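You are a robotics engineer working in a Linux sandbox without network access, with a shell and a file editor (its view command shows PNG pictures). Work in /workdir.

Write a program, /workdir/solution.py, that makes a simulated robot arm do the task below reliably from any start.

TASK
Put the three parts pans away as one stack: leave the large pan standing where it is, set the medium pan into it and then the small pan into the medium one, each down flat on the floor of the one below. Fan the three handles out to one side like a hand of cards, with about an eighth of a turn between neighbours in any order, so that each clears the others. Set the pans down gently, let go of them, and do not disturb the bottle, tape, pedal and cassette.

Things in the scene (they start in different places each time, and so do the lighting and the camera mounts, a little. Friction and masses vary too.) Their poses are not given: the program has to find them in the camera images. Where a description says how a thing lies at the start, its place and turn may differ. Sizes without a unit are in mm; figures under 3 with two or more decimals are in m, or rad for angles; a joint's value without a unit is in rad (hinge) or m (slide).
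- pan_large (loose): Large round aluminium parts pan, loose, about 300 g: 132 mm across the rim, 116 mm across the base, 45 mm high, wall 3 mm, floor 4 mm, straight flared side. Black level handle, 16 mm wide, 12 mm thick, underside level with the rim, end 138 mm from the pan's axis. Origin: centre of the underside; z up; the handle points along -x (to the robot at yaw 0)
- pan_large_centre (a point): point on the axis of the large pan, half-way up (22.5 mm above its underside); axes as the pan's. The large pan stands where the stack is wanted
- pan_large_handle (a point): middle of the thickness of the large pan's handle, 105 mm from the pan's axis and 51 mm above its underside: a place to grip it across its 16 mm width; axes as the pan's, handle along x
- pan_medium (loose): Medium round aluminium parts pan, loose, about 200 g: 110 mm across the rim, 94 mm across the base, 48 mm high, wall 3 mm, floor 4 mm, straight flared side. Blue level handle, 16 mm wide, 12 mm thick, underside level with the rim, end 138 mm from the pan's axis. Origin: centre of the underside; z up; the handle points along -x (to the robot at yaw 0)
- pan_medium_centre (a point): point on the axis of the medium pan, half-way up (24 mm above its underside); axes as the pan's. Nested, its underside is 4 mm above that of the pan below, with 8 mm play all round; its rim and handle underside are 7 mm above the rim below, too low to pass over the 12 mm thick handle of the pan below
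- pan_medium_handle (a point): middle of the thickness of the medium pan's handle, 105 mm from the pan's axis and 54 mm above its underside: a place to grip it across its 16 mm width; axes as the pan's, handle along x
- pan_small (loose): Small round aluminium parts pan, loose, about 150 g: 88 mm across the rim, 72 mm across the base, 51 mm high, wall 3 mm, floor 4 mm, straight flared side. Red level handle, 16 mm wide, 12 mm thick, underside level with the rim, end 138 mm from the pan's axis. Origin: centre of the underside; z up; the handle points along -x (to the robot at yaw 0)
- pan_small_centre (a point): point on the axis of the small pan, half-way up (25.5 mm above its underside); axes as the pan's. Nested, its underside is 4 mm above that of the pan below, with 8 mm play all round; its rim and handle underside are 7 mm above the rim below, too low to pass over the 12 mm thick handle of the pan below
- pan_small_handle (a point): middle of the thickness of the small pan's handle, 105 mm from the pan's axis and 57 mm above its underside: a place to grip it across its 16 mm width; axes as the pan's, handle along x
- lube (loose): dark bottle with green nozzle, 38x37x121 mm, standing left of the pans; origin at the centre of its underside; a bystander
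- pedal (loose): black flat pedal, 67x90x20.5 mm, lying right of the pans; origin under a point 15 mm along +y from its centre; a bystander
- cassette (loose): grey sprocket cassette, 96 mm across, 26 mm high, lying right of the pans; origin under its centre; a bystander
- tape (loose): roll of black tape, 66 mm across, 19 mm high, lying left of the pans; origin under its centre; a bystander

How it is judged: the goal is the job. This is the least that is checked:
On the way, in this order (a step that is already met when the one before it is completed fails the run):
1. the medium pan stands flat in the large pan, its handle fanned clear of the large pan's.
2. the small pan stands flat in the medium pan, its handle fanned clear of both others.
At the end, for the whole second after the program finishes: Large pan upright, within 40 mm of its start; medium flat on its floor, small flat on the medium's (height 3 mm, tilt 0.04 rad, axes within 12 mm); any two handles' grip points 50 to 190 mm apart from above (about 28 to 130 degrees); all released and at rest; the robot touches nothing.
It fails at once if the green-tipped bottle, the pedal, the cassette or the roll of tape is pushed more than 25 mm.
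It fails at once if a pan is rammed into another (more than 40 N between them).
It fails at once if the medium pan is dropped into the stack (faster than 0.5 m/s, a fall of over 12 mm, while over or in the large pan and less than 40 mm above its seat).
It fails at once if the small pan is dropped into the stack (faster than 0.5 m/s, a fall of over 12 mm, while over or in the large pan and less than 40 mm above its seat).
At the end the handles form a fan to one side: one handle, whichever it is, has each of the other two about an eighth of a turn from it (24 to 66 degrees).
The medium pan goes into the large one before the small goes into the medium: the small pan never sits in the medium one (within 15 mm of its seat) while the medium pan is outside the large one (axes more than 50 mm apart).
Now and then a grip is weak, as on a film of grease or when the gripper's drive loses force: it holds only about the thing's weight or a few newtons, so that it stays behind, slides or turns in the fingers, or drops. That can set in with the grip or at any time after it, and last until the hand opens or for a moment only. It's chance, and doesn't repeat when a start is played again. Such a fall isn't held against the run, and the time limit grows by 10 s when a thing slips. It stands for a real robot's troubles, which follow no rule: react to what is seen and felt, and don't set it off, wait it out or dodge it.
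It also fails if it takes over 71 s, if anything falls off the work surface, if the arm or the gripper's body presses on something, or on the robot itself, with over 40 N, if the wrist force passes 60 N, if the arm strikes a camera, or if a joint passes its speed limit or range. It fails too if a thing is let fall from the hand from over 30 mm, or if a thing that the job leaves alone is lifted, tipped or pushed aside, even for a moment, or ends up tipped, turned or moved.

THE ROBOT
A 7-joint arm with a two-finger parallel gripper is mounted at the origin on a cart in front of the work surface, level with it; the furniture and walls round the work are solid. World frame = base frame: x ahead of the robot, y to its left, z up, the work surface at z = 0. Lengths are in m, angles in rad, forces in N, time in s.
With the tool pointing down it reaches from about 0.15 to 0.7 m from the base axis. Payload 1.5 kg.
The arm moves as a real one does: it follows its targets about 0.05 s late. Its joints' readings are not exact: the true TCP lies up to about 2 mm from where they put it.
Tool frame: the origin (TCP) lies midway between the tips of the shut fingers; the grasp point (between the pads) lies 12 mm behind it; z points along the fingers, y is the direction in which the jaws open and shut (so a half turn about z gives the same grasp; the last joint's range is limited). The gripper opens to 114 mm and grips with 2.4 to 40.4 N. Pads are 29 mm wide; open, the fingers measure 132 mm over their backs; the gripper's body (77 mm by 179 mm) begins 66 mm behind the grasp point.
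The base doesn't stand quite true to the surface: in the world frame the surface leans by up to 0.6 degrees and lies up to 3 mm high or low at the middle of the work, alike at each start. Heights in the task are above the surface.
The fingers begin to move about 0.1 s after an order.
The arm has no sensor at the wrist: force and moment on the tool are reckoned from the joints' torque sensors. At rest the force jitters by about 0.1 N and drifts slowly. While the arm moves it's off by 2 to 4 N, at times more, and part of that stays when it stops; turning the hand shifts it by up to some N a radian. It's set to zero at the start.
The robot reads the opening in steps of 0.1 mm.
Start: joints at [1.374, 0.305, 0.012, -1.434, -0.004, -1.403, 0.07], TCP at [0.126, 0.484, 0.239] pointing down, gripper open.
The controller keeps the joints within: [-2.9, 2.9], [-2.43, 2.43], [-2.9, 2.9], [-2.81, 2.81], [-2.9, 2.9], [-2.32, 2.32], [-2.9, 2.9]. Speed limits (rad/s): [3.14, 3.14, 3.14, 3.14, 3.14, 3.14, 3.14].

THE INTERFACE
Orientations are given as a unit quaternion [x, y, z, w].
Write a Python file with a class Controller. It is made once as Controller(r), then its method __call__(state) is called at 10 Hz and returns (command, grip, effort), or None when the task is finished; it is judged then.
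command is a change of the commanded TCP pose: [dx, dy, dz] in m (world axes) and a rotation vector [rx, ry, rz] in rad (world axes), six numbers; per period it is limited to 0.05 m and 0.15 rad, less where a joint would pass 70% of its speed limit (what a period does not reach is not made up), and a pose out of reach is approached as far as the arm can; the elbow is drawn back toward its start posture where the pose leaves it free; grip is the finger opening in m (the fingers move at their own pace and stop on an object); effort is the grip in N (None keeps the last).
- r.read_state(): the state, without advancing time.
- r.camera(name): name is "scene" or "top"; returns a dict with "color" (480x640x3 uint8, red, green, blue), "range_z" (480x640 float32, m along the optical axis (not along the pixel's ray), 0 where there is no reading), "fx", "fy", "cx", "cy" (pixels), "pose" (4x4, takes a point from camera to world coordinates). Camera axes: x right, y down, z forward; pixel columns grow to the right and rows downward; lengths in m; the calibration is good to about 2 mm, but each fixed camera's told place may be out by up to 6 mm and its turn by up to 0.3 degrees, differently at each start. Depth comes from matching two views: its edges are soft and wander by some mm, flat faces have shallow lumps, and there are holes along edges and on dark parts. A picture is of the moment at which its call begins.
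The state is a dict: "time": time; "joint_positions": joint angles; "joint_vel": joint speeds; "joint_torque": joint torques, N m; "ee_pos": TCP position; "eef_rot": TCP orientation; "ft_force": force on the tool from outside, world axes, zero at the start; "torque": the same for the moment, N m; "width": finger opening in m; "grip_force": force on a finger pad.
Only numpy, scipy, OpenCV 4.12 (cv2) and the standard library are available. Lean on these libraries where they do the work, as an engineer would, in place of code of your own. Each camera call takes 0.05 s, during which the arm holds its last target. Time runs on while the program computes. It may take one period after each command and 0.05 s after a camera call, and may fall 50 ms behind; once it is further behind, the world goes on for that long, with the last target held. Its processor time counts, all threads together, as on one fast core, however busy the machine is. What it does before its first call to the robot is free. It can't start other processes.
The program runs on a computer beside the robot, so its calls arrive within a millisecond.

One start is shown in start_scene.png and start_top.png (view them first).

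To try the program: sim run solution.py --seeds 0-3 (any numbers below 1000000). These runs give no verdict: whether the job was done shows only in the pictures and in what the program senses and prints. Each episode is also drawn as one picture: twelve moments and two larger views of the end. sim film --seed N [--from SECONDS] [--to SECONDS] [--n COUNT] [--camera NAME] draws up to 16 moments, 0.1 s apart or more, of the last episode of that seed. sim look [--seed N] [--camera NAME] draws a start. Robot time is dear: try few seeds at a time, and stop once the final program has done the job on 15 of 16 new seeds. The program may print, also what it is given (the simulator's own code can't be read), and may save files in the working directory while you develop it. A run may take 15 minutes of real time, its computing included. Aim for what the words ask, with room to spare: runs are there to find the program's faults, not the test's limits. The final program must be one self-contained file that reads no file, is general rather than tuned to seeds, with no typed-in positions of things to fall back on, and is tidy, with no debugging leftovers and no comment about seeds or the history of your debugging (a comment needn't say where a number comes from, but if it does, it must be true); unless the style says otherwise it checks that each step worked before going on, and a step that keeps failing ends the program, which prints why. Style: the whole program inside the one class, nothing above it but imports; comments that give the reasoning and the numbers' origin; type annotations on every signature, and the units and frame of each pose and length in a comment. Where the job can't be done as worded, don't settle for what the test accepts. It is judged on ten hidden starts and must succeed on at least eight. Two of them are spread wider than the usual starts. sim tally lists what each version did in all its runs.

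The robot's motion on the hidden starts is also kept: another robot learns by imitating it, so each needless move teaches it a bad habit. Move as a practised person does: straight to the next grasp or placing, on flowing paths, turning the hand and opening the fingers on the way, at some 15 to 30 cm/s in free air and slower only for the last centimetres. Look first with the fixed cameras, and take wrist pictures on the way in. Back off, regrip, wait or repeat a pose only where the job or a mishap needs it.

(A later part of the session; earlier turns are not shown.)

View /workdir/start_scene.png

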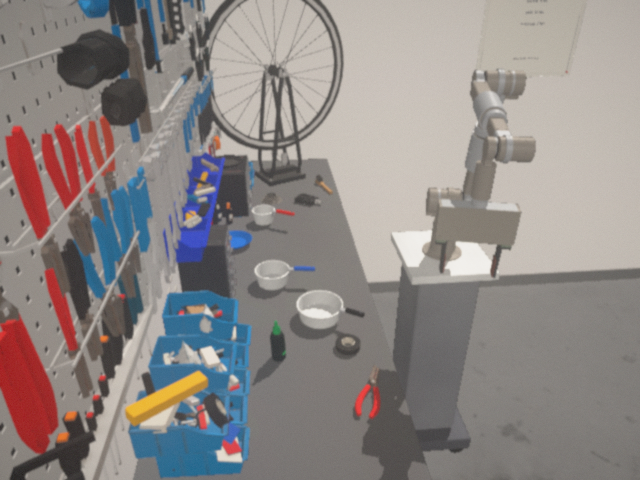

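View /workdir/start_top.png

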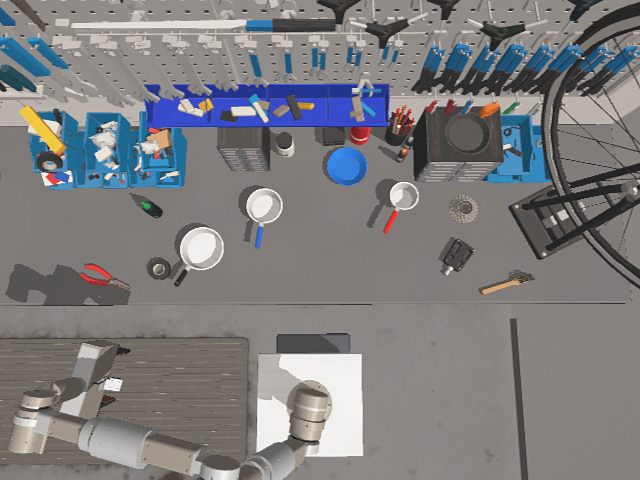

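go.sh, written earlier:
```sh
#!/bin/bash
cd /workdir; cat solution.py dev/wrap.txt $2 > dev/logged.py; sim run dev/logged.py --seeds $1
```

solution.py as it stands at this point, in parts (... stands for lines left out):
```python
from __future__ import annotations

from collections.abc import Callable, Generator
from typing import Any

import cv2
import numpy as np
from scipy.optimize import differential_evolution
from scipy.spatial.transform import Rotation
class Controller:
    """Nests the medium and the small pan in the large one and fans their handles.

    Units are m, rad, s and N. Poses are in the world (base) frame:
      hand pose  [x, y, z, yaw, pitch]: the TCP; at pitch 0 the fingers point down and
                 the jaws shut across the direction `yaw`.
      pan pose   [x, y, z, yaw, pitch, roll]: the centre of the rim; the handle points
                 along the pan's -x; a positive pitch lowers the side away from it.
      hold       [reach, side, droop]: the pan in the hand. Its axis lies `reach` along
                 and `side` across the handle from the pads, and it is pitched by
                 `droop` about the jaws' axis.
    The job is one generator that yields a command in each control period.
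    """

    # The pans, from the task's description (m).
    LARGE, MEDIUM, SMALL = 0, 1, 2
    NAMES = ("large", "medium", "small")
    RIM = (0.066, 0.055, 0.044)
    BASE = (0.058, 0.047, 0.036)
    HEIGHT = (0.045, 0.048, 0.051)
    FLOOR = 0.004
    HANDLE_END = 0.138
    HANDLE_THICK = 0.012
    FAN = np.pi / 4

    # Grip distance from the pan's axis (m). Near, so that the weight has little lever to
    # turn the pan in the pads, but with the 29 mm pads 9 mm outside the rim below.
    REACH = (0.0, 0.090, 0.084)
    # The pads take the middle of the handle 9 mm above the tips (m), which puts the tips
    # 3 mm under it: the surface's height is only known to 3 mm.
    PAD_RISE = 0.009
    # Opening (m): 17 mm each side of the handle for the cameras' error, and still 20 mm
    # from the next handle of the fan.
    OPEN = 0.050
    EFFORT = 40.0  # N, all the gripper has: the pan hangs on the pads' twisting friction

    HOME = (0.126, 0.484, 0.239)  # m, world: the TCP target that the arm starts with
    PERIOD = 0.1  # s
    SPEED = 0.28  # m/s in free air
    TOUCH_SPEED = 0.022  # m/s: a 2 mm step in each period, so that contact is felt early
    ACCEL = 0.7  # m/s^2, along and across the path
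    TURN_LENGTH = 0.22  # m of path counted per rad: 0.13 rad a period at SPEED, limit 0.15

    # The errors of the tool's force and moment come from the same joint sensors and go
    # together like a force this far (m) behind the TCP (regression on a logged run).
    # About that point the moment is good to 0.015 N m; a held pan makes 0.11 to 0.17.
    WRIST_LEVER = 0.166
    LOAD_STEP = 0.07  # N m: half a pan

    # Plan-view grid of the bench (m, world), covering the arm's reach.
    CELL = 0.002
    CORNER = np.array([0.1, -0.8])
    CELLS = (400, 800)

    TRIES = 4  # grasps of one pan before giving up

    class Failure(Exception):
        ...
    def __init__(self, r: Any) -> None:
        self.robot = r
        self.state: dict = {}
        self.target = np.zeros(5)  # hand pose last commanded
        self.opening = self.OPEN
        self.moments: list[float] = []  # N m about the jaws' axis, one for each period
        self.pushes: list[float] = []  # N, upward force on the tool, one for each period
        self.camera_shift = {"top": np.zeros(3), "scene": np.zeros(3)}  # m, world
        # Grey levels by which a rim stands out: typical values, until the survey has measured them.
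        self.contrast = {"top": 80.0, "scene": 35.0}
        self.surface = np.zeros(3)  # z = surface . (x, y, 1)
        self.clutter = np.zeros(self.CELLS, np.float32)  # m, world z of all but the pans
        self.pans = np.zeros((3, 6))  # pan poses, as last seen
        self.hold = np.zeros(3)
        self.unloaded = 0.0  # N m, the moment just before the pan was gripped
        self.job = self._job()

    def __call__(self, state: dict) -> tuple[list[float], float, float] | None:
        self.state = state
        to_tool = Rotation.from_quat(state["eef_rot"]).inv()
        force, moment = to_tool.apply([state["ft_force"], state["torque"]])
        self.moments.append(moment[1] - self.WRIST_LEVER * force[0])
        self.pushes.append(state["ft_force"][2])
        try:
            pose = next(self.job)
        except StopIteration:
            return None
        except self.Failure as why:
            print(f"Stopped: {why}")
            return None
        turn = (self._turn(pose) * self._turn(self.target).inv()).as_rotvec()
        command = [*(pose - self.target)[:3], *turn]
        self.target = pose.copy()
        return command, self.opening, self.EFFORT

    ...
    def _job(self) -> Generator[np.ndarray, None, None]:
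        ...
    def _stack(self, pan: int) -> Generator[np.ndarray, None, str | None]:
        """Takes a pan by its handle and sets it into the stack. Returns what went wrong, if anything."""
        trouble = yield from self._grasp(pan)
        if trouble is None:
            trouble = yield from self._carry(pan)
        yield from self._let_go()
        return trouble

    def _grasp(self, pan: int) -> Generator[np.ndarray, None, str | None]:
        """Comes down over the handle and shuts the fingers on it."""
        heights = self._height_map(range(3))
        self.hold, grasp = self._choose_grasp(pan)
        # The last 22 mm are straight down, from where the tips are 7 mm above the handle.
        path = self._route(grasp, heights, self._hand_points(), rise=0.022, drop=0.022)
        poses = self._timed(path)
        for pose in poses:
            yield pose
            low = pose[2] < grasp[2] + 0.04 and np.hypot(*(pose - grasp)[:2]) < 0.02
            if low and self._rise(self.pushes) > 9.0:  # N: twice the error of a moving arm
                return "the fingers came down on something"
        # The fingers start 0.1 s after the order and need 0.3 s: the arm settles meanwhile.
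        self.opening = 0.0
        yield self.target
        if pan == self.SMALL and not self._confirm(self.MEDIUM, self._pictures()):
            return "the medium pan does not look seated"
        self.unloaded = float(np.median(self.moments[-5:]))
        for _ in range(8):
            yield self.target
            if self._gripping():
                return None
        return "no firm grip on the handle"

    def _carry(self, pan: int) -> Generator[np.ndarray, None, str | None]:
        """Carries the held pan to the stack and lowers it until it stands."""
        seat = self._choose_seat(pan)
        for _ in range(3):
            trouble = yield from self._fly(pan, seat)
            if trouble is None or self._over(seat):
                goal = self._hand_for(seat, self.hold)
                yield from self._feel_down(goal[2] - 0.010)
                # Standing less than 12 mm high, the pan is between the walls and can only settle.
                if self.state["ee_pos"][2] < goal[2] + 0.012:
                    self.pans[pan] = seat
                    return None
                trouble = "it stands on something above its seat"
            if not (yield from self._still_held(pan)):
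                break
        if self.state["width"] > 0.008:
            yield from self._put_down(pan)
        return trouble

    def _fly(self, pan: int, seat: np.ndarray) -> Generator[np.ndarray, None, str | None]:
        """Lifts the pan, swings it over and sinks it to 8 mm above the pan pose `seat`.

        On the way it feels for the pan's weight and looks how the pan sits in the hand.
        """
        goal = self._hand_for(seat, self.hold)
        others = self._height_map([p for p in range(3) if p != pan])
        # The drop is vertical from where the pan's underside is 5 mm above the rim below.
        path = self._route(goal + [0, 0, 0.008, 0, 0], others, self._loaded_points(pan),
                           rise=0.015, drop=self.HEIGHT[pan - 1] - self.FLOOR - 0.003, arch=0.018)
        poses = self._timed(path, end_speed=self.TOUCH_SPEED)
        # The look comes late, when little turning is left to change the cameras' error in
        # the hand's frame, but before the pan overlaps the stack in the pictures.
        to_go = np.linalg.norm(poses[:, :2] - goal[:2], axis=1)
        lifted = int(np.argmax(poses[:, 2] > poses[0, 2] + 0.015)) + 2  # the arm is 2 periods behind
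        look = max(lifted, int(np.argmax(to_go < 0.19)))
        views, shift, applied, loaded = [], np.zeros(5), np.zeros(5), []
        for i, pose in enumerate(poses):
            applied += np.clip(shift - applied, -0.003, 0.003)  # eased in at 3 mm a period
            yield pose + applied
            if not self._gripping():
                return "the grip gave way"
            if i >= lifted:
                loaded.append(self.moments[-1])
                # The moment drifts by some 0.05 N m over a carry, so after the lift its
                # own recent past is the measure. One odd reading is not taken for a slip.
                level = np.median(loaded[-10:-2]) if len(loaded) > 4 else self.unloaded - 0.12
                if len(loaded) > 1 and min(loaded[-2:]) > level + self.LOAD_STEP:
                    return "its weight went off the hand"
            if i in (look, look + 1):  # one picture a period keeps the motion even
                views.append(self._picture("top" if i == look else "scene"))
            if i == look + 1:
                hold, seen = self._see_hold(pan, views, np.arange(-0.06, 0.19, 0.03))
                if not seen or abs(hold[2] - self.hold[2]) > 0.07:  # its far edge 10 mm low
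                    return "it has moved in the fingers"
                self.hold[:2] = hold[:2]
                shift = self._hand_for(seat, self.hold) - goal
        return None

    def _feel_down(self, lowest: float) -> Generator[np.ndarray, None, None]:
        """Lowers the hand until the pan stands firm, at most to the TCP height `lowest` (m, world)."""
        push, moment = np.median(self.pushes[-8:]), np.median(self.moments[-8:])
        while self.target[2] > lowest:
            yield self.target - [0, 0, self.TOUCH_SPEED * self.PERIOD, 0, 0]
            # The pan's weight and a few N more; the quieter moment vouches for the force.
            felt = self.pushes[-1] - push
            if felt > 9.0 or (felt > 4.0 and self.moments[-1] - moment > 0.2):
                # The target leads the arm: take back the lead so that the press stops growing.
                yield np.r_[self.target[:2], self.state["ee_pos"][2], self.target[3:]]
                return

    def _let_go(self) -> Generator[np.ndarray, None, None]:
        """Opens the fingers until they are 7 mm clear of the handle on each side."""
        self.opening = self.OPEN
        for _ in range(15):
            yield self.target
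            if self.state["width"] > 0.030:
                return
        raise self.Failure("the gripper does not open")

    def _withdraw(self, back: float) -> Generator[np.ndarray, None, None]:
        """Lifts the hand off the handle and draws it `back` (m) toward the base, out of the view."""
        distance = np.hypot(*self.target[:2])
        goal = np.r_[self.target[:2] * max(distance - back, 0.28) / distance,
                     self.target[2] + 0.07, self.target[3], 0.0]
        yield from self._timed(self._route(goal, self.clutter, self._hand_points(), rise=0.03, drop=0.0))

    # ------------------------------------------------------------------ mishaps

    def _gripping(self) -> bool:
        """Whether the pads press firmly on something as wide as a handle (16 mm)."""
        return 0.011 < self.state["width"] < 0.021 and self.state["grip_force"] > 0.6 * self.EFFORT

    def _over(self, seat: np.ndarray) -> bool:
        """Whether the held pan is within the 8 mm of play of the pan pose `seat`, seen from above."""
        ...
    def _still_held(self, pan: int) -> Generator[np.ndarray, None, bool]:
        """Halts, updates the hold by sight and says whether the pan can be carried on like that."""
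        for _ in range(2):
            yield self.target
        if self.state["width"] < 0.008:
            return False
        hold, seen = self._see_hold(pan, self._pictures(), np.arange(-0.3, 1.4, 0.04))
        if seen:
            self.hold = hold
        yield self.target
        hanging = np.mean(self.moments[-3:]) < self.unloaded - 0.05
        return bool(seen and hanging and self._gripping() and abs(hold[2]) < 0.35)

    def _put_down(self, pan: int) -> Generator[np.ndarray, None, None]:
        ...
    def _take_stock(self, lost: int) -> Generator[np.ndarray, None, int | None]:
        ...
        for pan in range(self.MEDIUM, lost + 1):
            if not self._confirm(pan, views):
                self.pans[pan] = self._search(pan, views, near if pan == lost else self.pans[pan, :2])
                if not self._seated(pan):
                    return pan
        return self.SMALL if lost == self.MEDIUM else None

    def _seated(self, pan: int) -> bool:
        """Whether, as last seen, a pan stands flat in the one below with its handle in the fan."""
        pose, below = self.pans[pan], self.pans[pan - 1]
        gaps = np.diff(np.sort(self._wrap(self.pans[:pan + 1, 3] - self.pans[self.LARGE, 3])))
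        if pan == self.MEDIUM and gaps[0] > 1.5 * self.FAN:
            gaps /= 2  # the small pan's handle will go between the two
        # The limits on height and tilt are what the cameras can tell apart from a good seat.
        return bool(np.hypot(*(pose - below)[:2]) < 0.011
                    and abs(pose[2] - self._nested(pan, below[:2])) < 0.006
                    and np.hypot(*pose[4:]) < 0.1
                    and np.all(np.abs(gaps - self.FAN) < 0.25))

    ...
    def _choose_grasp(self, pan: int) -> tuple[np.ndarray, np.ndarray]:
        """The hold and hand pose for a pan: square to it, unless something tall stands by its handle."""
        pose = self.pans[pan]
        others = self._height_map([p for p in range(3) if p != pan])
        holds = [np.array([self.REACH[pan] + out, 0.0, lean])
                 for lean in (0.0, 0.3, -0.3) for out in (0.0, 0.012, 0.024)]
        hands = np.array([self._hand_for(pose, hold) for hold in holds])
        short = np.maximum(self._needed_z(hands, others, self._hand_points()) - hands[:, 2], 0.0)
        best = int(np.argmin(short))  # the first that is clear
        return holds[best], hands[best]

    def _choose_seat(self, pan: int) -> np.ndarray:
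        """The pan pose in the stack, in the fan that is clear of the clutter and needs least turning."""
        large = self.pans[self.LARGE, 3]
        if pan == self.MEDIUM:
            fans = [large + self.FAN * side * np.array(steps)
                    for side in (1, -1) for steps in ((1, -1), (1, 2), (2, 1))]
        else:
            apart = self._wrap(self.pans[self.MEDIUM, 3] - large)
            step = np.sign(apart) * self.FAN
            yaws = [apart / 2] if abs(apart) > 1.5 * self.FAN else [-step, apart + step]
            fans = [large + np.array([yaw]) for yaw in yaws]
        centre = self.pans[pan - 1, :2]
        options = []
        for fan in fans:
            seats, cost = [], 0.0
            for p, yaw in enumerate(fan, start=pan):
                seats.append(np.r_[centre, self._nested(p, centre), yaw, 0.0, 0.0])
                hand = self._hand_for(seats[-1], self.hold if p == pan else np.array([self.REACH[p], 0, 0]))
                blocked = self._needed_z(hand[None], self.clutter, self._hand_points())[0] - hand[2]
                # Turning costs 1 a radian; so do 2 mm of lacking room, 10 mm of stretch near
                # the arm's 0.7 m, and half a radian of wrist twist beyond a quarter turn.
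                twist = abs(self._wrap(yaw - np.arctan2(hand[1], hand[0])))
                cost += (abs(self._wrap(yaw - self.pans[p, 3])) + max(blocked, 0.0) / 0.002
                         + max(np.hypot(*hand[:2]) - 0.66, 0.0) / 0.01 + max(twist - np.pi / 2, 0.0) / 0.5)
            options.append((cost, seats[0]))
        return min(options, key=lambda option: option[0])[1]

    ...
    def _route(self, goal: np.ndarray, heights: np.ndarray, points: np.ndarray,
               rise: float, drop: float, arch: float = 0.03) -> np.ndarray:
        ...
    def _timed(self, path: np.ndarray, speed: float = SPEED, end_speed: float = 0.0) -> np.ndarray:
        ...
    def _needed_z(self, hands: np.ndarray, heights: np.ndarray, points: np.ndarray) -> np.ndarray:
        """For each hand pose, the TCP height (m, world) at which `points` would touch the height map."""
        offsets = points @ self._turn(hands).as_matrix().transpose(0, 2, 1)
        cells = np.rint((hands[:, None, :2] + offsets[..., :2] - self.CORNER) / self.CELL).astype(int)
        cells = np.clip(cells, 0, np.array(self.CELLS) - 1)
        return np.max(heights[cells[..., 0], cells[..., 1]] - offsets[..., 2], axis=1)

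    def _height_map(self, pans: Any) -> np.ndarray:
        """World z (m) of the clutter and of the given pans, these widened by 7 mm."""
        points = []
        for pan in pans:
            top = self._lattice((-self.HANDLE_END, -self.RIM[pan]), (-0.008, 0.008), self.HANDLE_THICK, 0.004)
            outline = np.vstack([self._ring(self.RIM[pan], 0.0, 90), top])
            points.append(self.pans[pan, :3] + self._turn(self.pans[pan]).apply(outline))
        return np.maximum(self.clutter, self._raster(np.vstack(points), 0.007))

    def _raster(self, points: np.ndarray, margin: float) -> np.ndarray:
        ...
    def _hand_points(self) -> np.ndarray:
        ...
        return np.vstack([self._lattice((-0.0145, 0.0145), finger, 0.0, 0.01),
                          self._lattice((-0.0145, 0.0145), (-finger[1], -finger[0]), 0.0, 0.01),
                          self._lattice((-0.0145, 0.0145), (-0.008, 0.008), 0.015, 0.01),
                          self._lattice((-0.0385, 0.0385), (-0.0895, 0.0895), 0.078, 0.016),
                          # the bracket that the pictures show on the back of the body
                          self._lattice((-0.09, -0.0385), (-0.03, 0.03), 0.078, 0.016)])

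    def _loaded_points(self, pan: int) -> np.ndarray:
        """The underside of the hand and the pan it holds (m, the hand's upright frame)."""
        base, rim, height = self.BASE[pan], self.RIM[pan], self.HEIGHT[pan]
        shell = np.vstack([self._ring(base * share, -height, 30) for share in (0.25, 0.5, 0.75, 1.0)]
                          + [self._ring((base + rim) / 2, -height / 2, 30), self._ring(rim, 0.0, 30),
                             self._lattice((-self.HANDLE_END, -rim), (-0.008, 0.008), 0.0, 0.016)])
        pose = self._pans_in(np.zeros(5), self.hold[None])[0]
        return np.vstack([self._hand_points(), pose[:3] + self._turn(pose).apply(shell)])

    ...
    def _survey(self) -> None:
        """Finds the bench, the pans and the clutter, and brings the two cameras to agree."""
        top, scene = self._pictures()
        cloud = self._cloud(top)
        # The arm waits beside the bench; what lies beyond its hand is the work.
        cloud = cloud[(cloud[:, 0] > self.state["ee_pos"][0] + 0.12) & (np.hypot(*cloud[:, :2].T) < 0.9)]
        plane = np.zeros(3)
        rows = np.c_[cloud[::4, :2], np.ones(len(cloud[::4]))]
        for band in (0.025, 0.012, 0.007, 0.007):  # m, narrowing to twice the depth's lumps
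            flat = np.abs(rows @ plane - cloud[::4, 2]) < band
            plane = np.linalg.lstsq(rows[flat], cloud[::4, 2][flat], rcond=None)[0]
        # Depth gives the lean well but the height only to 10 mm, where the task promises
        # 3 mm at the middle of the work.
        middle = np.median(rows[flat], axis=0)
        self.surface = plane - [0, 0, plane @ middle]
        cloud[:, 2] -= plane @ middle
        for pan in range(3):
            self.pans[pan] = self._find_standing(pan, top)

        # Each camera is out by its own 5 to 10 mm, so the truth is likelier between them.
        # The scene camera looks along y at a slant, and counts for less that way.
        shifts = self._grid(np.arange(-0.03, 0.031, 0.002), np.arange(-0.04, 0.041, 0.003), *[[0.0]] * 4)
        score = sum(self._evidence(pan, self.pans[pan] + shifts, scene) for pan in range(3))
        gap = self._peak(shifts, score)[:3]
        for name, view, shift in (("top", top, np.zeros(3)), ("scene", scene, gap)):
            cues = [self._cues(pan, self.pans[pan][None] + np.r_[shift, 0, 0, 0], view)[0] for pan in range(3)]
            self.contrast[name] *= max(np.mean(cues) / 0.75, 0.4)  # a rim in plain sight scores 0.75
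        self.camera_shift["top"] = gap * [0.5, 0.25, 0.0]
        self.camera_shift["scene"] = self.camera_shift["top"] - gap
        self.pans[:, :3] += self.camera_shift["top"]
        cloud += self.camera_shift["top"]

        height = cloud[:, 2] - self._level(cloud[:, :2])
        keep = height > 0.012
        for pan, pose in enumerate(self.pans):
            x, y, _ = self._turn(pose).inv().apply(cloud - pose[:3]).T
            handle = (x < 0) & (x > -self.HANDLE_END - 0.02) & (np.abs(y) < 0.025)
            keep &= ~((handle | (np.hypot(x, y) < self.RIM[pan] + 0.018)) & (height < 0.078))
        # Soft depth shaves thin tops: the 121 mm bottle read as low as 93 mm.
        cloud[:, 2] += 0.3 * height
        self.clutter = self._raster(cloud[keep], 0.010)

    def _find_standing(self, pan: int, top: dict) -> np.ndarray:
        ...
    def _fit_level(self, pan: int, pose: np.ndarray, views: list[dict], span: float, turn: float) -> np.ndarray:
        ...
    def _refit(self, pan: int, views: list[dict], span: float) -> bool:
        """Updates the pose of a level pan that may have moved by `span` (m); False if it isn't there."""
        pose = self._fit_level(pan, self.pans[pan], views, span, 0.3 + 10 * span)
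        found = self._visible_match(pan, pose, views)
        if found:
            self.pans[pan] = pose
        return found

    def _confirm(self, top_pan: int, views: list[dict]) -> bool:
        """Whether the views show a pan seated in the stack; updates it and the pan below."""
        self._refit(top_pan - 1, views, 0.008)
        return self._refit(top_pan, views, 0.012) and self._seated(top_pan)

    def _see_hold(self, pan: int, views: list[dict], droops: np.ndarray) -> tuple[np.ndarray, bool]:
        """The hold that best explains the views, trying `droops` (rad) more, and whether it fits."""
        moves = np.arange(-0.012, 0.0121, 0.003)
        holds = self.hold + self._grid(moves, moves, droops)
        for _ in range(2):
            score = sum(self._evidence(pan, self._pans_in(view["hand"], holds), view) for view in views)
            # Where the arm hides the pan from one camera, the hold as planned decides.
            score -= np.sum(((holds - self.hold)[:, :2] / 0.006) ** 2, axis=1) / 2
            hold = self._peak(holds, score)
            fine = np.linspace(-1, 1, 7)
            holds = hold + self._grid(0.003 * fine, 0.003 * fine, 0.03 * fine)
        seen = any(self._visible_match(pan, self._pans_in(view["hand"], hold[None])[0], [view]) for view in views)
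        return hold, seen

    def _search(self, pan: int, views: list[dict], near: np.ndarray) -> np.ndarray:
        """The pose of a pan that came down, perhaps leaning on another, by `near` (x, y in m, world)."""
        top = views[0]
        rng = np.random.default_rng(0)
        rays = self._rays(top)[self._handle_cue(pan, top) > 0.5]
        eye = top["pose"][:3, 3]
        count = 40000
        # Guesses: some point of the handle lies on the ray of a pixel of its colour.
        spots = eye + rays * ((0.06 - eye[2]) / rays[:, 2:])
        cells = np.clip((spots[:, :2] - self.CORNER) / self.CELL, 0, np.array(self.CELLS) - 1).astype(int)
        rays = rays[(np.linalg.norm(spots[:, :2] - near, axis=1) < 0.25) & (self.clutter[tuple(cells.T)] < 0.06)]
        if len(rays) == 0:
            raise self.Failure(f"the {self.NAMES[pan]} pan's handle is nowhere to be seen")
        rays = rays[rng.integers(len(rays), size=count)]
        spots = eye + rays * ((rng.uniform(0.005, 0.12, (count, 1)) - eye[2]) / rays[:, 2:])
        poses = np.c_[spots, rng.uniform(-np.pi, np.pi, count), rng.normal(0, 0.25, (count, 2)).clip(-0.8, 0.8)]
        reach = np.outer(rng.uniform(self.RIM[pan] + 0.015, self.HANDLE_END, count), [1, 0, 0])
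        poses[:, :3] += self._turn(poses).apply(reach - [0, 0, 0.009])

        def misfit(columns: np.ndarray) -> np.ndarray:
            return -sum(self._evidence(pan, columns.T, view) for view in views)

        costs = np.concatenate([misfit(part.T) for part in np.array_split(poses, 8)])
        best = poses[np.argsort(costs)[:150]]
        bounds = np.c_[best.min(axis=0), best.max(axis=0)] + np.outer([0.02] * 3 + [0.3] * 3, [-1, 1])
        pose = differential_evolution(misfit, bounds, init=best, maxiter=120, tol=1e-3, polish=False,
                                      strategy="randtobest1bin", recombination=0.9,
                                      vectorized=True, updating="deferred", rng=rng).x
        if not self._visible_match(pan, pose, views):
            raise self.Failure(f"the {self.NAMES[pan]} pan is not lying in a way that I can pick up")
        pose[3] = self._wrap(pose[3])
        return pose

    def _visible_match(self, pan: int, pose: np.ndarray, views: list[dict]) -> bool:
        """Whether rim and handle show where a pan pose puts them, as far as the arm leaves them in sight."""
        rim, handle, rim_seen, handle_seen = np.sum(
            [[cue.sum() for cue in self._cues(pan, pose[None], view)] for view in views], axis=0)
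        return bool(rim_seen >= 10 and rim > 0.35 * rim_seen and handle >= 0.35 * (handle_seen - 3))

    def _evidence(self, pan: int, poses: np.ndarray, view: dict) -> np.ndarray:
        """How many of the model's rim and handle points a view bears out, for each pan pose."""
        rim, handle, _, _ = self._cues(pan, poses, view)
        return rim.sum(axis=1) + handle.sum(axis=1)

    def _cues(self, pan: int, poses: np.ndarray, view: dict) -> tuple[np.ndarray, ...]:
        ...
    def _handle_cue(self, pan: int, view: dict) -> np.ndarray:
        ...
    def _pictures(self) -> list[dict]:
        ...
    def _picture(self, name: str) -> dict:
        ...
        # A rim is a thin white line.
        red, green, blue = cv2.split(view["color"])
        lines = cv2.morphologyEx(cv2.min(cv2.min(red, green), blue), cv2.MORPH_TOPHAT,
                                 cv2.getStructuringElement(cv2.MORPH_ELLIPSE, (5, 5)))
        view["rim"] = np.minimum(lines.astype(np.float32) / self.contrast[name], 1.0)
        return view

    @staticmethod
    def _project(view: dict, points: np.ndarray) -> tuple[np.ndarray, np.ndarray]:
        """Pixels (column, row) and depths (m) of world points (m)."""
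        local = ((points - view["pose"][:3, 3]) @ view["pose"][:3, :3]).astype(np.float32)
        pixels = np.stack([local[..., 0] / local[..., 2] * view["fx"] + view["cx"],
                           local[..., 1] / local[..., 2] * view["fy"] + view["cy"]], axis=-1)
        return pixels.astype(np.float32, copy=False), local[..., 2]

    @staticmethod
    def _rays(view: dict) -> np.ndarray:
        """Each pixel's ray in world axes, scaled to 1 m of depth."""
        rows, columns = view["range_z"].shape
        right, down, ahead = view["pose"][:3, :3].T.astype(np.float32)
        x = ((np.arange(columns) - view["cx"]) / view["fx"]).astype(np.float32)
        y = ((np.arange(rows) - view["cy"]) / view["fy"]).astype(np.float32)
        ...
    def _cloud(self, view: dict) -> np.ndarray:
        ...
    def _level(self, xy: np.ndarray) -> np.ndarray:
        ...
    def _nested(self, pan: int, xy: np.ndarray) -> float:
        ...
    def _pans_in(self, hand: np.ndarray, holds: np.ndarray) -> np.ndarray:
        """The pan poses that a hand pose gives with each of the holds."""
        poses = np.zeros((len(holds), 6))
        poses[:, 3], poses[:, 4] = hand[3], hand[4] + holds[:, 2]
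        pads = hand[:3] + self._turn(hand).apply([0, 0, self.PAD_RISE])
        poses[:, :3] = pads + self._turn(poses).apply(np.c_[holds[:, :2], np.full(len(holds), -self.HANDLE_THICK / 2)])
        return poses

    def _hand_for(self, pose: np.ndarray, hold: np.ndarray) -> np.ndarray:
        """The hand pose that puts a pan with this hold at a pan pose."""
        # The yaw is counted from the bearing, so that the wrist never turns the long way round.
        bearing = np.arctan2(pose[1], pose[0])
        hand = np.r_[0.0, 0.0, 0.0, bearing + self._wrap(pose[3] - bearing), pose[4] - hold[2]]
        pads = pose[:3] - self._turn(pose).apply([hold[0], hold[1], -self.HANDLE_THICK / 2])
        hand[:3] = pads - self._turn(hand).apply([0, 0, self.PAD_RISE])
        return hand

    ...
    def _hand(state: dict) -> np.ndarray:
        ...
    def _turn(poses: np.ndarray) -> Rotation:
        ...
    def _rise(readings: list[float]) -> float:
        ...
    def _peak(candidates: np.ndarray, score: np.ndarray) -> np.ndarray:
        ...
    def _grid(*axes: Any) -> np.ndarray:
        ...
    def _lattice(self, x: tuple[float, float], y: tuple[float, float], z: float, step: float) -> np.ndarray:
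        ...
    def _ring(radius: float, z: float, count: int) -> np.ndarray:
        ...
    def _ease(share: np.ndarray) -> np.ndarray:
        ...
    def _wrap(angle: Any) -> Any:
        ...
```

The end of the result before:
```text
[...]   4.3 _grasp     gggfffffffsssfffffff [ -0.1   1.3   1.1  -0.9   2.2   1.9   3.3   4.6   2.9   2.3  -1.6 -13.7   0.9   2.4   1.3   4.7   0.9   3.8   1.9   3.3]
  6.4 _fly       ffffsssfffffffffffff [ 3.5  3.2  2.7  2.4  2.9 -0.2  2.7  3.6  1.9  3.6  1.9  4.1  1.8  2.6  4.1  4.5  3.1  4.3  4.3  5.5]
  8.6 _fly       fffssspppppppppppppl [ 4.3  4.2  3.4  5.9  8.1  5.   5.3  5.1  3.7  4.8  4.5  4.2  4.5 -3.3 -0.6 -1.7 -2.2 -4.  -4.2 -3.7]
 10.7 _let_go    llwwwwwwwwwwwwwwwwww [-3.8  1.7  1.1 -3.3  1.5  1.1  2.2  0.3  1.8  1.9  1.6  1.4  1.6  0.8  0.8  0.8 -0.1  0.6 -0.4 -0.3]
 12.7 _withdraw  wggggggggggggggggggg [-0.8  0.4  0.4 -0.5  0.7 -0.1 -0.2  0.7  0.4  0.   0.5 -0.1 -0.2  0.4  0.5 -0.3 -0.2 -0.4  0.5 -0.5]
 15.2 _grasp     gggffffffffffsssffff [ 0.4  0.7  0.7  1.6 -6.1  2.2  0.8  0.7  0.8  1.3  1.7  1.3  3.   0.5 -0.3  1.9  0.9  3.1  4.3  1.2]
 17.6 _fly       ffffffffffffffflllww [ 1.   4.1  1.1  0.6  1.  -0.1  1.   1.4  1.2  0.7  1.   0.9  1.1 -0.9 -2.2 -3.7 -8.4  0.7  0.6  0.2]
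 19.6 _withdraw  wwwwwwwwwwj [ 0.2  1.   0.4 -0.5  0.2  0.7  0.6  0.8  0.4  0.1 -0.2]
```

```bash
cd /workdir; python3 - <<'E'
s=open('solution.py').read()
def rep(a,b):
    global s
    assert s.count(a)==1,a
    s=s.replace(a,b)
def between(a,b,new):
    global s
    i=s.index(a);j=s.index(b,i);s=s[:i]+new+s[j:]
between("      hold       [reach","    The job is one","""      hold       [reach, side, droop, depth]: the pan in the hand. Its axis lies `reach`
                 along and `side` across the handle from the pads, it is pitched by `droop`
                 about the jaws' axis, and its handle's middle is `depth` behind the TCP.
    Lengths on the pan are as the cameras see them, so a hold takes up their error too.
""")
rep("    FLOOR = 0.004\n","    WEIGHT = (2.9, 2.0, 1.5)  # N\n    FLOOR = 0.004\n")
rep("    PAD_RISE = 0.009","    DEPTH = 0.009")
between("    # The errors of the tool's force","    # Plan-view grid","")
between("        self.moments: list","        self.camera_shift","""        self.wrenches: list[np.ndarray] = []  # force (N) and moment (N m), tool axes, one a period
        self.pushes: list[float] = []  # N, upward force on the tool, one a period
        self.scales = np.zeros(6)  # turns a wrench into the weight (N) hanging at a pan's place
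        self.tare = 0.0  # N, what the scales read for the empty hand
""")
between("        self.hold = np.zeros(3)","        self.job =","""        self.hold = np.zeros(4)
        self.sight_error = np.zeros(2)  # m, world x and y: seen less true, learnt from a held pan
""")
between("        force, moment = to_tool","        self.pushes.append","""        self.wrenches.append(to_tool.apply([state["ft_force"], state["torque"]]).ravel())
""")
between("    def _grasp(","    def _let_go(",'''    def _grasp(self, pan: int) -> Generator[np.ndarray, None, str | None]:
        """Comes down over the handle and shuts the fingers on it."""
        self.hold, grasp = self._choose_grasp(pan)
        # The last 22 mm are straight down, from where the tips are 7 mm above the handle.
        path = self._route(grasp, self._height_map(range(3)), self._hand_points(), rise=0.022, drop=0.022)
        for pose in self._timed(path):
            yield pose
            if np.linalg.norm((pose - grasp)[:3]) < 0.04 and self._bumped():
                return "the fingers came down on something"
        # The fingers start 0.1 s after the order and need 0.3 s. Meanwhile the arm settles,
        # and from here it leaves the stack in view.
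        self.opening = 0.0
        yield self.target
        if pan == self.SMALL and not self._on_stack(pan) and not self._confirm(self.MEDIUM, self._pictures()):
            return "the medium pan does not look seated"
        self._zero_scales()
        for _ in range(2):
            width = np.inf
            while not self._gripping() and (width - self.state["width"] > 0.001 or self.state["width"] > 0.045):
                width = self.state["width"]
                yield self.target
            if self._gripping():
                self.hold[3] += self.target[2] - self.state["ee_pos"][2]  # the arm settles up to 3 mm low
                return None
            if self.state["width"] < 0.011:
                return "the fingers missed the handle"
            yield from self._let_go()  # a weak grip is taken afresh
            self.opening = 0.0
            for _ in range(2):
                yield self.target
        return "no firm grip on the handle"

    def _carry(self, pan: int) -> Generator[np.ndarray, None, str | None]:
        """Carries the held pan to the stack and lowers it until it stands."""
        seat = self._choose_seat(pan)
        for rise in (0.015, 0.0):  # m: off the bench; on a second go it is in the air already
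            trouble = yield from self._fly(pan, seat, rise)
            if trouble is None:
                trouble = yield from self._feel_down(pan, seat)
            if trouble is None:
                self.pans[pan] = seat
                return None
            yield from self._halt(pan)
            if self.state["width"] < 0.008:
                return "it fell from the fingers"
            # A pan that turned a little and now holds is levelled by leaning the hand.
            if not (self._gripping() and self._airborne(pan) and abs(self.hold[2]) < 0.45):
                break
        yield from self._put_down(pan, seat)
        return trouble

    def _fly(self, pan: int, seat: np.ndarray, rise: float) -> Generator[np.ndarray, None, str | None]:
        """Lifts the pan by `rise` (m), swings it over and sinks it to 8 mm above the pan pose `seat`.

        On the way it feels for the pan's weight and looks how the pan sits in the hand.
        """
        goal = self._hand_for(seat, self.hold)
        # The drop is vertical from where the pan's underside is 5 mm above the rim below.
        path = self._route(goal + [0, 0, 0.008, 0, 0], self._others(pan), self._loaded_points(pan, self.hold),
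                           rise=rise, drop=self.HEIGHT[pan - 1] - self.FLOOR - 0.003, arch=0.018)
        poses = self._timed(path, end_speed=self.TOUCH_SPEED)
        to_go = np.linalg.norm(poses[:, :2] - goal[:2], axis=1)
        lifted = int(np.argmax(poses[:, 2] > self.target[2] + rise)) + 2  # the arm is 2 periods behind
        # The pan is measured late, when little turning is left to change the cameras' error
        # in the hand's frame, but before it overlaps the stack in the pictures.
        measure = max(lifted, int(np.argmax(to_go < 0.2)))
        views, shift, applied, looked = [], np.zeros(5), np.zeros(5), -3
        for i, pose in enumerate(poses):
            applied += np.clip(shift - applied, -0.003, 0.003)  # eased in at 3 mm a period
            yield pose + applied
            if not self._gripping():
                return "the grip gave way"
            if to_go[i] < 0.01 and self._bumped():
                return "it came down on something"
            # The weight is felt too coarsely to stop for, so a doubt only calls for a glance.
            doubt = i >= lifted and i >= looked + 3 and self._load() < 0.5 * self.WEIGHT[pan]
            if i == measure:  # one picture a period keeps the motion even
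                views = [self._picture("top")]
            elif i == measure + 1 or doubt:
                looked = i
                views.append(self._picture("scene"))
                hold, seen = self._see_hold(pan, views, 0.012, np.arange(-0.06, 0.19, 0.03))
                # 0.07 rad puts the far edge 10 mm low; one camera alone tells it less well.
                if not seen or abs(hold[2] - self.hold[2]) > (0.07 if len(views) == 2 else 0.11):
                    return "it moved in the fingers"
                if len(views) == 2:
                    self.hold[:2] = hold[:2]
                    shift = self._hand_for(seat, self.hold) - goal
                    # The jaws centre the handle, so what is seen to its side is the cameras' error.
                    self.sight_error = hold[1] * np.array([-np.sin(pose[3]), np.cos(pose[3])])
                views = []
        return None

    def _feel_down(self, pan: int, seat: np.ndarray) -> Generator[np.ndarray, None, str | None]:
        """Lowers the pan the last millimetres to the pan pose `seat`, until it is felt to stand."""
        expected = self._hand_for(seat, self.hold)[2]
        hanging = np.median(self.pushes[-8:])
        while self.target[2] > expected - 0.012:  # the bench's height and the arm's error, twice over
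            yield self.target - [0, 0, self.TOUCH_SPEED * self.PERIOD, 0, 0]
            # The force jitters by 1 N in motion: a light push counts if the weight is gone too.
            push = self.pushes[-1] - hanging
            if push > 6.5 or (push > 3.5 and self._load(1) < 0.3 * self.WEIGHT[pan]):
                # The target leads the arm: take back the lead so that the press stops growing.
                yield np.r_[self.target[:2], self.state["ee_pos"][2], self.target[3:]]
                return None
        return "it was not felt to stand"

''')
between("    def _gripping(","    def _seated(",'''    def _halt(self, pan: int) -> Generator[np.ndarray, None, None]:
        """Stops the arm and finds by sight how the pan hangs now."""
        for _ in range(3):
            yield self.target
        if self.state["width"] > 0.008:
            # It may have slid to the handle's end, and can swing 1.2 rad until it hangs plumb.
            hold, seen = self._see_hold(pan, self._pictures(), 0.045, np.arange(-0.3, 1.4, 0.04))
            # Out of sight, it is taken to rest on the bench, which a pan does at about 0.7 rad.
            self.hold = hold if seen else np.r_[self.hold[:2], 0.7, self.hold[3]]
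            yield self.target

    def _airborne(self, pan: int) -> bool:
        """Whether the held pan hangs 5 mm clear of everything."""
        touch = self._needed_z(self.target[None], self._others(pan), self._loaded_points(pan, self.hold))
        return bool(self.target[2] > touch[0] + 0.005)

    def _put_down(self, pan: int, seat: np.ndarray) -> Generator[np.ndarray, None, None]:
        """Stands a slipping pan down close by, to be gripped anew; if that is near the pan pose `seat`, there."""
        level = np.r_[self.hold[:2], -self.target[4], self.hold[3]]  # the hold once the pan stands flat
        home = self._hand_for(seat, level)
        if np.hypot(*(home - self.target)[:2]) < 0.03:
            path = np.array([np.r_[home[:2], self.target[2], home[3:]], home - [0, 0, 0.002, 0, 0]])
        else:
            # The hand comes down on an arc round the pan's far edge, which then need not slide.
            along, below = self.hold[0] + self.BASE[pan], self.HEIGHT[pan] + self.HANDLE_THICK / 2
            pitch = np.linspace(np.clip(self.hold[2] + self.target[4], 0.0, 1.1), 0.0, 20)
            lever = along * np.cos(pitch) - below * np.sin(pitch)
            path = np.tile(self.target, (len(pitch), 1))
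            path[:, :2] -= np.outer(lever - lever[0], [np.cos(self.target[3]), np.sin(self.target[3])])
            pads = self._level(path[:, :2]) + along * np.sin(pitch) + below * np.cos(pitch)
            path[:, 2] = np.minimum(pads - self.hold[3], self.target[2])
            if self._airborne(pan):  # one that leans on something is not dragged off it
                path[:, :2] += self._way_to_room(pan, path[-1], level)
                above = np.r_[path[0, :2], self.target[2:]]
                if np.any(above != self.target):
                    yield from self._timed(self._route(above, self._others(pan), self._loaded_points(pan, self.hold),
                                                       rise=0.0, drop=0.0, arch=0.0), speed=0.15)
        hanging = np.median(self.pushes[-3:])
        for pose in self._timed(np.vstack([self.target, path]), speed=0.07):
            yield pose
            if self.pushes[-1] - hanging > 13.0:  # N: turning a pan in a firm grip took up to 10
                break
        yield self.target

    def _way_to_room(self, pan: int, hand: np.ndarray, hold: np.ndarray) -> np.ndarray:
        """The least shift (x, y in m, world) of a hand pose that stands its pan on free bench."""
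        steps = 0.02 * np.arange(-8, 9)
        shifts = self._grid(steps, steps, *[[0.0]] * 3)
        hands = hand + shifts
        blocked = self._needed_z(hands, self._others(pan), self._loaded_points(pan, hold)) > hand[2] + 0.008
        centres = self._pans_in(hand, hold[None])[0, :2] + shifts[:, :2]
        blocked |= (centres[:, 0] < self.front + 0.12) | (np.hypot(*hands[:, :2].T) > 0.66)
        return shifts[np.argmin(np.hypot(*shifts[:, :2].T) + blocked), :2]

    def _take_stock(self, lost: int) -> Generator[np.ndarray, None, int | None]:
        """Clears the view, finds the pans again and returns the next to stack (None if none is left)."""
        near = self.target[:2].copy()
        for _ in range(2):  # further back if the arm still hides them
            yield from self._withdraw(0.17)
            views = self._pictures()
            self._refit(self.LARGE, views, 0.04)
            found = self._search(lost, views, near)
            other = self.MEDIUM + self.SMALL - lost
            if found and lost == self.SMALL and self._on_stack(lost):
                self._refit(other, views, 0.03)  # half hidden, and it was seated when the small one came
                return None if self._seated(lost) else lost
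            if found and (self._refit(other, views, 0.012) or self._search(other, views, self.pans[other, :2])):
                return self.SMALL if self._seated(self.MEDIUM) else self.MEDIUM
        raise self.Failure("a pan is out of sight or does not lie so that it can be picked up")

    # ------------------------------------------------------------------ checks

    def _gripping(self) -> bool:
        """Whether the pads press firmly on something as wide as a handle (16 mm)."""
        return 0.011 < self.state["width"] < 0.021 and self.state["grip_force"] > 0.75 * self.EFFORT

    def _bumped(self) -> bool:
        """Whether the upward force has just risen by 8 N, twice the error of a moving arm."""
        return bool(self.pushes[-1] - np.median(self.pushes[-10:]) > 8.0)

    def _zero_scales(self) -> None:
        """Sets up the weighing of a pan, with the hand still empty.

        The six readings' errors are as large as a pan's weight but go together, differently
        in each run. Generalised least squares, with their covariance so far, cancels most.
        """
        noise = np.cov(np.diff(self.wrenches, axis=0).T) / 2 + np.diag([0.1] * 3 + [0.01] * 3) ** 2
        newton = np.array([0, 0, 1, 0, -self.hold[0], 0])  # the wrench of 1 N at the pan's axis
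        scales = np.linalg.solve(noise, newton)
        self.scales = scales / (scales @ newton)
        self.tare = float(np.median(np.array(self.wrenches[-5:]) @ self.scales))

    def _load(self, periods: int = 2) -> float:
        """The weight (N) that hung on the hand over the last periods."""
        return float(np.mean(self.wrenches[-periods:], axis=0) @ self.scales) - self.tare

    def _on_stack(self, pan: int) -> bool:
        """Whether, as last seen, a pan overlaps the large one from above."""
        return bool(np.hypot(*(self.pans[pan] - self.pans[self.LARGE])[:2]) < self.RIM[self.LARGE] + self.BASE[pan])

''')
rep("- self.FAN) < 0.25))","- self.FAN) < 0.3))")
between("""        others = self._height_map([p for p in range(3) if p != pan])
        holds""","    def _choose_seat",'''        along, side = self._turn(pose[:4]).inv().apply([*self.sight_error, 0.0])[:2]
        holds = [np.array([self.REACH[pan] + out + along, side, lean, self.DEPTH])
                 for lean in (0.0, 0.3, -0.3) for out in (0.0, 0.012, 0.024)]
        hands = np.array([self._hand_for(pose, hold) for hold in holds])
        short = np.maximum(self._needed_z(hands, self._others(pan), self._hand_points()) - hands[:, 2], 0.0)
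        best = int(np.argmin(short))  # the first that is clear
        return holds[best], hands[best]

''')
rep("""self.hold if p == pan else np.array([self.REACH[p], 0, 0]))""","""hold)""")
rep("""                hand = self._hand_for(seats[-1]""","""                hold = self.hold if p == pan else np.array([self.REACH[p], 0.0, 0.0, self.DEPTH])
                hand = self._hand_for(seats[-1]""")
rep("    def _height_map(self, pans: Any)",'''    def _others(self, pan: int) -> np.ndarray:
        """The height map of everything but one pan."""
        return self._height_map(p for p in range(3) if p != pan)

    def _height_map(self, pans: Iterable[int])''')
rep("Callable, Generator","Generator, Iterable")
rep("def _loaded_points(self, pan: int)","def _loaded_points(self, pan: int, hold: np.ndarray)")
rep("np.zeros(5), self.hold[None])[0]","np.zeros(5), hold[None])[0]")
rep("        cloud[:, 2] -= plane @ middle\n","        self.front = float(np.percentile(rows[flat, 0], 1))\n        cloud[:, 2] -= plane @ middle\n")
rep("        self.clutter = np.zeros(","        self.front = 0.0  # m, world x of the bench's near edge\n        self.clutter = np.zeros(")
rep("keep = height > 0.012","keep = height > 0.015  # above the depth's lumps")
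between("    def _see_hold(","        for _ in range(2):\n            score",'''    def _see_hold(self, pan: int, views: list[dict], slide: float, droops: np.ndarray) -> tuple[np.ndarray, bool]:
        """The hold that best explains the views, and whether it fits them.

        The pan may have slid out by up to `slide` (m) and turned by any of `droops` (rad).
        """
        holds = self.hold + self._grid(np.arange(-0.012, slide + 1e-6, 0.003), np.linspace(-0.012, 0.012, 9), droops, [0.0])
''')
rep("(holds - self.hold)[:, :2] / 0.006)","(holds - self.hold)[:, :2] / [slide / 2, 0.006])")
rep("0.003 * fine, 0.03 * fine)","0.003 * fine, 0.03 * fine, [0.0])")
rep("""near: np.ndarray) -> np.ndarray:
        \"\"\"The pose of a pan that came down, perhaps leaning on another, by `near` (x, y in m, world).\"\"\"""","""near: np.ndarray) -> bool:
        \"\"\"Finds a pan, perhaps leaning on another, by `near` (x, y in m, world); False if it can't.\"\"\"""")
rep("""            raise self.Failure(f"the {self.NAMES[pan]} pan's handle is nowhere to be seen")""","            return False")
between("""        if not self._visible_match(pan, pose, views):
            raise""","    def _evidence",'''        found = self._visible_match(pan, pose, views)
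        if found:
            self.pans[pan] = pose
        return found

    def _visible_match(self, pan: int, pose: np.ndarray, views: list[dict]) -> bool:
        """Whether rim and handle show where a pan pose puts them, as far as the arm leaves them in sight."""
        sums = np.array([[cue.sum() for cue in self._cues(pan, pose[None], view)] for view in views])
        rim, handle, rim_seen, handle_seen = sums.T
        # Half of what a plain rim scores, in each view that shows a third of it.
        shown = rim_seen >= 16
        return bool(shown.any() and np.all(rim[shown] > 0.37 * rim_seen[shown])
                    and handle.sum() >= 0.25 * (handle_seen.sum() - 4))

''')
rep("""        pads = hand[:3] + self._turn(hand).apply([0, 0, self.PAD_RISE])""","""        pads = hand[:3] + np.outer(holds[:, 3], self._turn(hand).apply([0, 0, 1]))""")
rep("apply([0, 0, self.PAD_RISE])","apply([0, 0, hold[3]])")
between("    @staticmethod\n    def _rise","    @staticmethod\n    def _peak","")
rep("""        seen = any(self._visible_match(pan, self._pans_in(view["hand"], hold[None])[0], [view]) for view in views)
        return hold, seen""","""        return hold, any(self._visible_match(pan, self._pans_in(view["hand"], hold[None])[0], [view]) for view in views)""")
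between("        for _ in range(2):\n            width = np.inf","            if self._gripping():\n                self.hold[3]","""        for _ in range(2):
            for _ in range(7):
                width = self.state["width"]
                yield self.target
                if self._gripping() or (width < 0.03 and abs(width - self.state["width"]) < 0.001):
                    break
""")
rep("""            self.opening = 0.0
            for _ in range(2):
                yield self.target
""","""            self.opening = 0.0
""")
open('solution.py','w').write(s)

s=open('dev/wrap.txt').read()
rep("m=s.moments[-1]","m=s._load(1)")
rep("views,d):\n        h,seen=super()._see_hold(pan,views,d)","views,*d):\n        h,seen=super()._see_hold(pan,views,*d)")
rep("h*[1e3,1e3,1]","h*[1e3,1e3,1,1e3]")
rep("print('search',pan,q,[[round(float(x.sum())) for x in s._cues(pan,q[None],v)]","print('search',pan,q,s.pans[pan],[[round(float(x.sum())) for x in s._cues(pan,s.pans[pan][None],v)]")
rep("def _fly(s,pan,seat):\n        t=yield from super()._fly(pan,seat)","def _fly(s,pan,seat,rise):\n        s.cur=pan;s.seat=seat\n        t=yield from super()._fly(pan,seat,rise)")
rep("        yield from super()._feel_down(*a)","        t=yield from super()._feel_down(*a)")
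s+="""        return t
    def _put_down(s,pan,seat):
        print('%.1f put down, airborne'%s.state['time'],s._airborne(pan))
        yield from super()._put_down(pan,seat)
"""
open('dev/wrap.txt','w').write(s)
E
rm dev/logs/*; dev/go.sh 1-6
```

```text
seed 1: stopped at 0.10 s: the program stopped with an error, or used up its computing time (0.1 s)
  peaks (forces smoothed over 0.04 s; joint_speed as a share of its limit): {'wrist_N': 0.47, 'joint_speed': 0.01}
  printed:
    Traceback (most recent call last):
      File "/workdir/dev/logged.py", line 814, in __call__
        out=super().__call__(st)
      File "/workdir/dev/logged.py", line 93, in __call__
        pose = next(self.job)
      File "/workdir/dev/logged.py", line 116, in _job
        trouble = yield from self._stack(pan)
                  ^^^^^^^^^^^^^^^^^^^^^^^^^^^
      File "/workdir/dev/logged.py", line 131, in _stack
        trouble = yield from self._grasp(pan)
                  ^^^^^^^^^^^^^^^^^^^^^^^^^^^
      File "/workdir/dev/logged.py", line 139, in _grasp
        self.hold, grasp = self._choose_grasp(pan)
                           ~~~~~~~~~~~~~~~~~~^^^^^
      File "/workdir/dev/logged.py", line 378, in _choose_grasp
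        along, side = self._turn(pose[:4]).inv().apply([*self.sight_error, 0.0])[:2]
        ^^^^^^^^^^^
    ValueError: not enough values to unpack (expected 2, got 1)
    pans [ 0.514  0.37   0.706  0.596 -0.282 -0.47   0.591  0.109 -0.12 ] shift [5.007 2.74 ]
seed 2: stopped at 0.10 s: the program stopped with an error, or used up its computing time (0.1 s)
  peaks (forces smoothed over 0.04 s; joint_speed as a share of its limit): {'wrist_N': 0.47, 'joint_speed': 0.01}
  printed:
    Traceback (most recent call last):
      File "/workdir/dev/logged.py", line 814, in __call__
        out=super().__call__(st)
      File "/workdir/dev/logged.py", line 93, in __call__
        pose = next(self.job)
      File "/workdir/dev/logged.py", line 116, in _job
        trouble = yield from self._stack(pan)
                  ^^^^^^^^^^^^^^^^^^^^^^^^^^^
      File "/workdir/dev/logged.py", line 131, in _stack
        trouble = yield from self._grasp(pan)
                  ^^^^^^^^^^^^^^^^^^^^^^^^^^^
      File "/workdir/dev/logged.py", line 139, in _grasp
        self.hold, grasp = self._choose_grasp(pan)
                           ~~~~~~~~~~~~~~~~~~^^^^^
      File "/workdir/dev/logged.py", line 378, in _choose_grasp
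        along, side = self._turn(pose[:4]).inv().apply([*self.sight_error, 0.0])[:2]
        ^^^^^^^^^^^
    ValueError: not enough values to unpack (expected 2, got 1)
    pans [ 0.597  0.025 -0.113  0.571  0.423 -0.282  0.631 -0.254 -0.653] shift [-3.001  6.223]
seed 3: stopped at 0.10 s: the program stopped with an error, or used up its computing time (0.1 s)
  peaks (forces smoothed over 0.04 s; joint_speed as a share of its limit): {'wrist_N': 0.47, 'joint_speed': 0.01}
  printed:
    Traceback (most recent call last):
      File "/workdir/dev/logged.py", line 814, in __call__
        out=super().__call__(st)
      File "/workdir/dev/logged.py", line 93, in __call__
        pose = next(self.job)
      File "/workdir/dev/logged.py", line 116, in _job
        trouble = yield from self._stack(pan)
                  ^^^^^^^^^^^^^^^^^^^^^^^^^^^
      File "/workdir/dev/logged.py", line 131, in _stack
        trouble = yield from self._grasp(pan)
                  ^^^^^^^^^^^^^^^^^^^^^^^^^^^
      File "/workdir/dev/logged.py", line 139, in _grasp
        self.hold, grasp = self._choose_grasp(pan)
                           ~~~~~~~~~~~~~~~~~~^^^^^
      File "/workdir/dev/logged.py", line 378, in _choose_grasp
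        along, side = self._turn(pose[:4]).inv().apply([*self.sight_error, 0.0])[:2]
        ^^^^^^^^^^^
    ValueError: not enough values to unpack (expected 2, got 1)
    pans [ 0.595  0.314  0.108  0.619 -0.227 -0.73   0.597 -0.031  0.035] shift [1.998 0.5  ]
seed 4: stopped at 0.10 s: the program stopped with an error, or used up its computing time (0.1 s)
  peaks (forces smoothed over 0.04 s; joint_speed as a share of its limit): {'wrist_N': 0.47, 'joint_speed': 0.01}
  printed:
    Traceback (most recent call last):
      File "/workdir/dev/logged.py", line 814, in __call__
        out=super().__call__(st)
      File "/workdir/dev/logged.py", line 93, in __call__
        pose = next(self.job)
      File "/workdir/dev/logged.py", line 116, in _job
        trouble = yield from self._stack(pan)
                  ^^^^^^^^^^^^^^^^^^^^^^^^^^^
      File "/workdir/dev/logged.py", line 131, in _stack
        trouble = yield from self._grasp(pan)
                  ^^^^^^^^^^^^^^^^^^^^^^^^^^^
      File "/workdir/dev/logged.py", line 139, in _grasp
        self.hold, grasp = self._choose_grasp(pan)
                           ~~~~~~~~~~~~~~~~~~^^^^^
      File "/workdir/dev/logged.py", line 378, in _choose_grasp
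        along, side = self._turn(pose[:4]).inv().apply([*self.sight_error, 0.0])[:2]
        ^^^^^^^^^^^
    ValueError: not enough values to unpack (expected 2, got 1)
    pans [ 0.593  0.072 -0.759  0.636  0.256 -0.648  0.602 -0.284 -0.351] shift [ 4.    -0.872]
seed 5: stopped at 0.10 s: the program stopped with an error, or used up its computing time (0.1 s)
  peaks (forces smoothed over 0.04 s; joint_speed as a share of its limit): {'wrist_N': 0.47, 'joint_speed': 0.01}
  printed:
    Traceback (most recent call last):
      File "/workdir/dev/logged.py", line 814, in __call__
        out=super().__call__(st)
      File "/workdir/dev/logged.py", line 93, in __call__
        pose = next(self.job)
      File "/workdir/dev/logged.py", line 116, in _job
        trouble = yield from self._stack(pan)
                  ^^^^^^^^^^^^^^^^^^^^^^^^^^^
      File "/workdir/dev/logged.py", line 131, in _stack
        trouble = yield from self._grasp(pan)
                  ^^^^^^^^^^^^^^^^^^^^^^^^^^^
      File "/workdir/dev/logged.py", line 139, in _grasp
        self.hold, grasp = self._choose_grasp(pan)
                           ~~~~~~~~~~~~~~~~~~^^^^^
      File "/workdir/dev/logged.py", line 378, in _choose_grasp
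        along, side = self._turn(pose[:4]).inv().apply([*self.sight_error, 0.0])[:2]
        ^^^^^^^^^^^
    ValueError: not enough values to unpack (expected 2, got 1)
    pans [ 0.487 -0.25  -0.167  0.664  0.03  -0.332  0.553  0.263 -0.518] shift [ 4.26  -0.999]
seed 6: stopped at 0.10 s: the program stopped with an error, or used up its computing time (0.1 s)
  peaks (forces smoothed over 0.04 s; joint_speed as a share of its limit): {'wrist_N': 0.47, 'joint_speed': 0.01}
  printed:
    Traceback (most recent call last):
      File "/workdir/dev/logged.py", line 814, in __call__
        out=super().__call__(st)
      File "/workdir/dev/logged.py", line 93, in __call__
        pose = next(self.job)
      File "/workdir/dev/logged.py", line 116, in _job
        trouble = yield from self._stack(pan)
                  ^^^^^^^^^^^^^^^^^^^^^^^^^^^
      File "/workdir/dev/logged.py", line 131, in _stack
        trouble = yield from self._grasp(pan)
                  ^^^^^^^^^^^^^^^^^^^^^^^^^^^
      File "/workdir/dev/logged.py", line 139, in _grasp
        self.hold, grasp = self._choose_grasp(pan)
                           ~~~~~~~~~~~~~~~~~~^^^^^
      File "/workdir/dev/logged.py", line 378, in _choose_grasp
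        along, side = self._turn(pose[:4]).inv().apply([*self.sight_error, 0.0])[:2]
        ^^^^^^^^^^^
    ValueError: not enough values to unpack (expected 2, got 1)
    pans [ 0.561 -0.18  -0.359  0.54   0.108 -0.113  0.573  0.362  0.264] shift [3.322 0.5  ]
6 run
```

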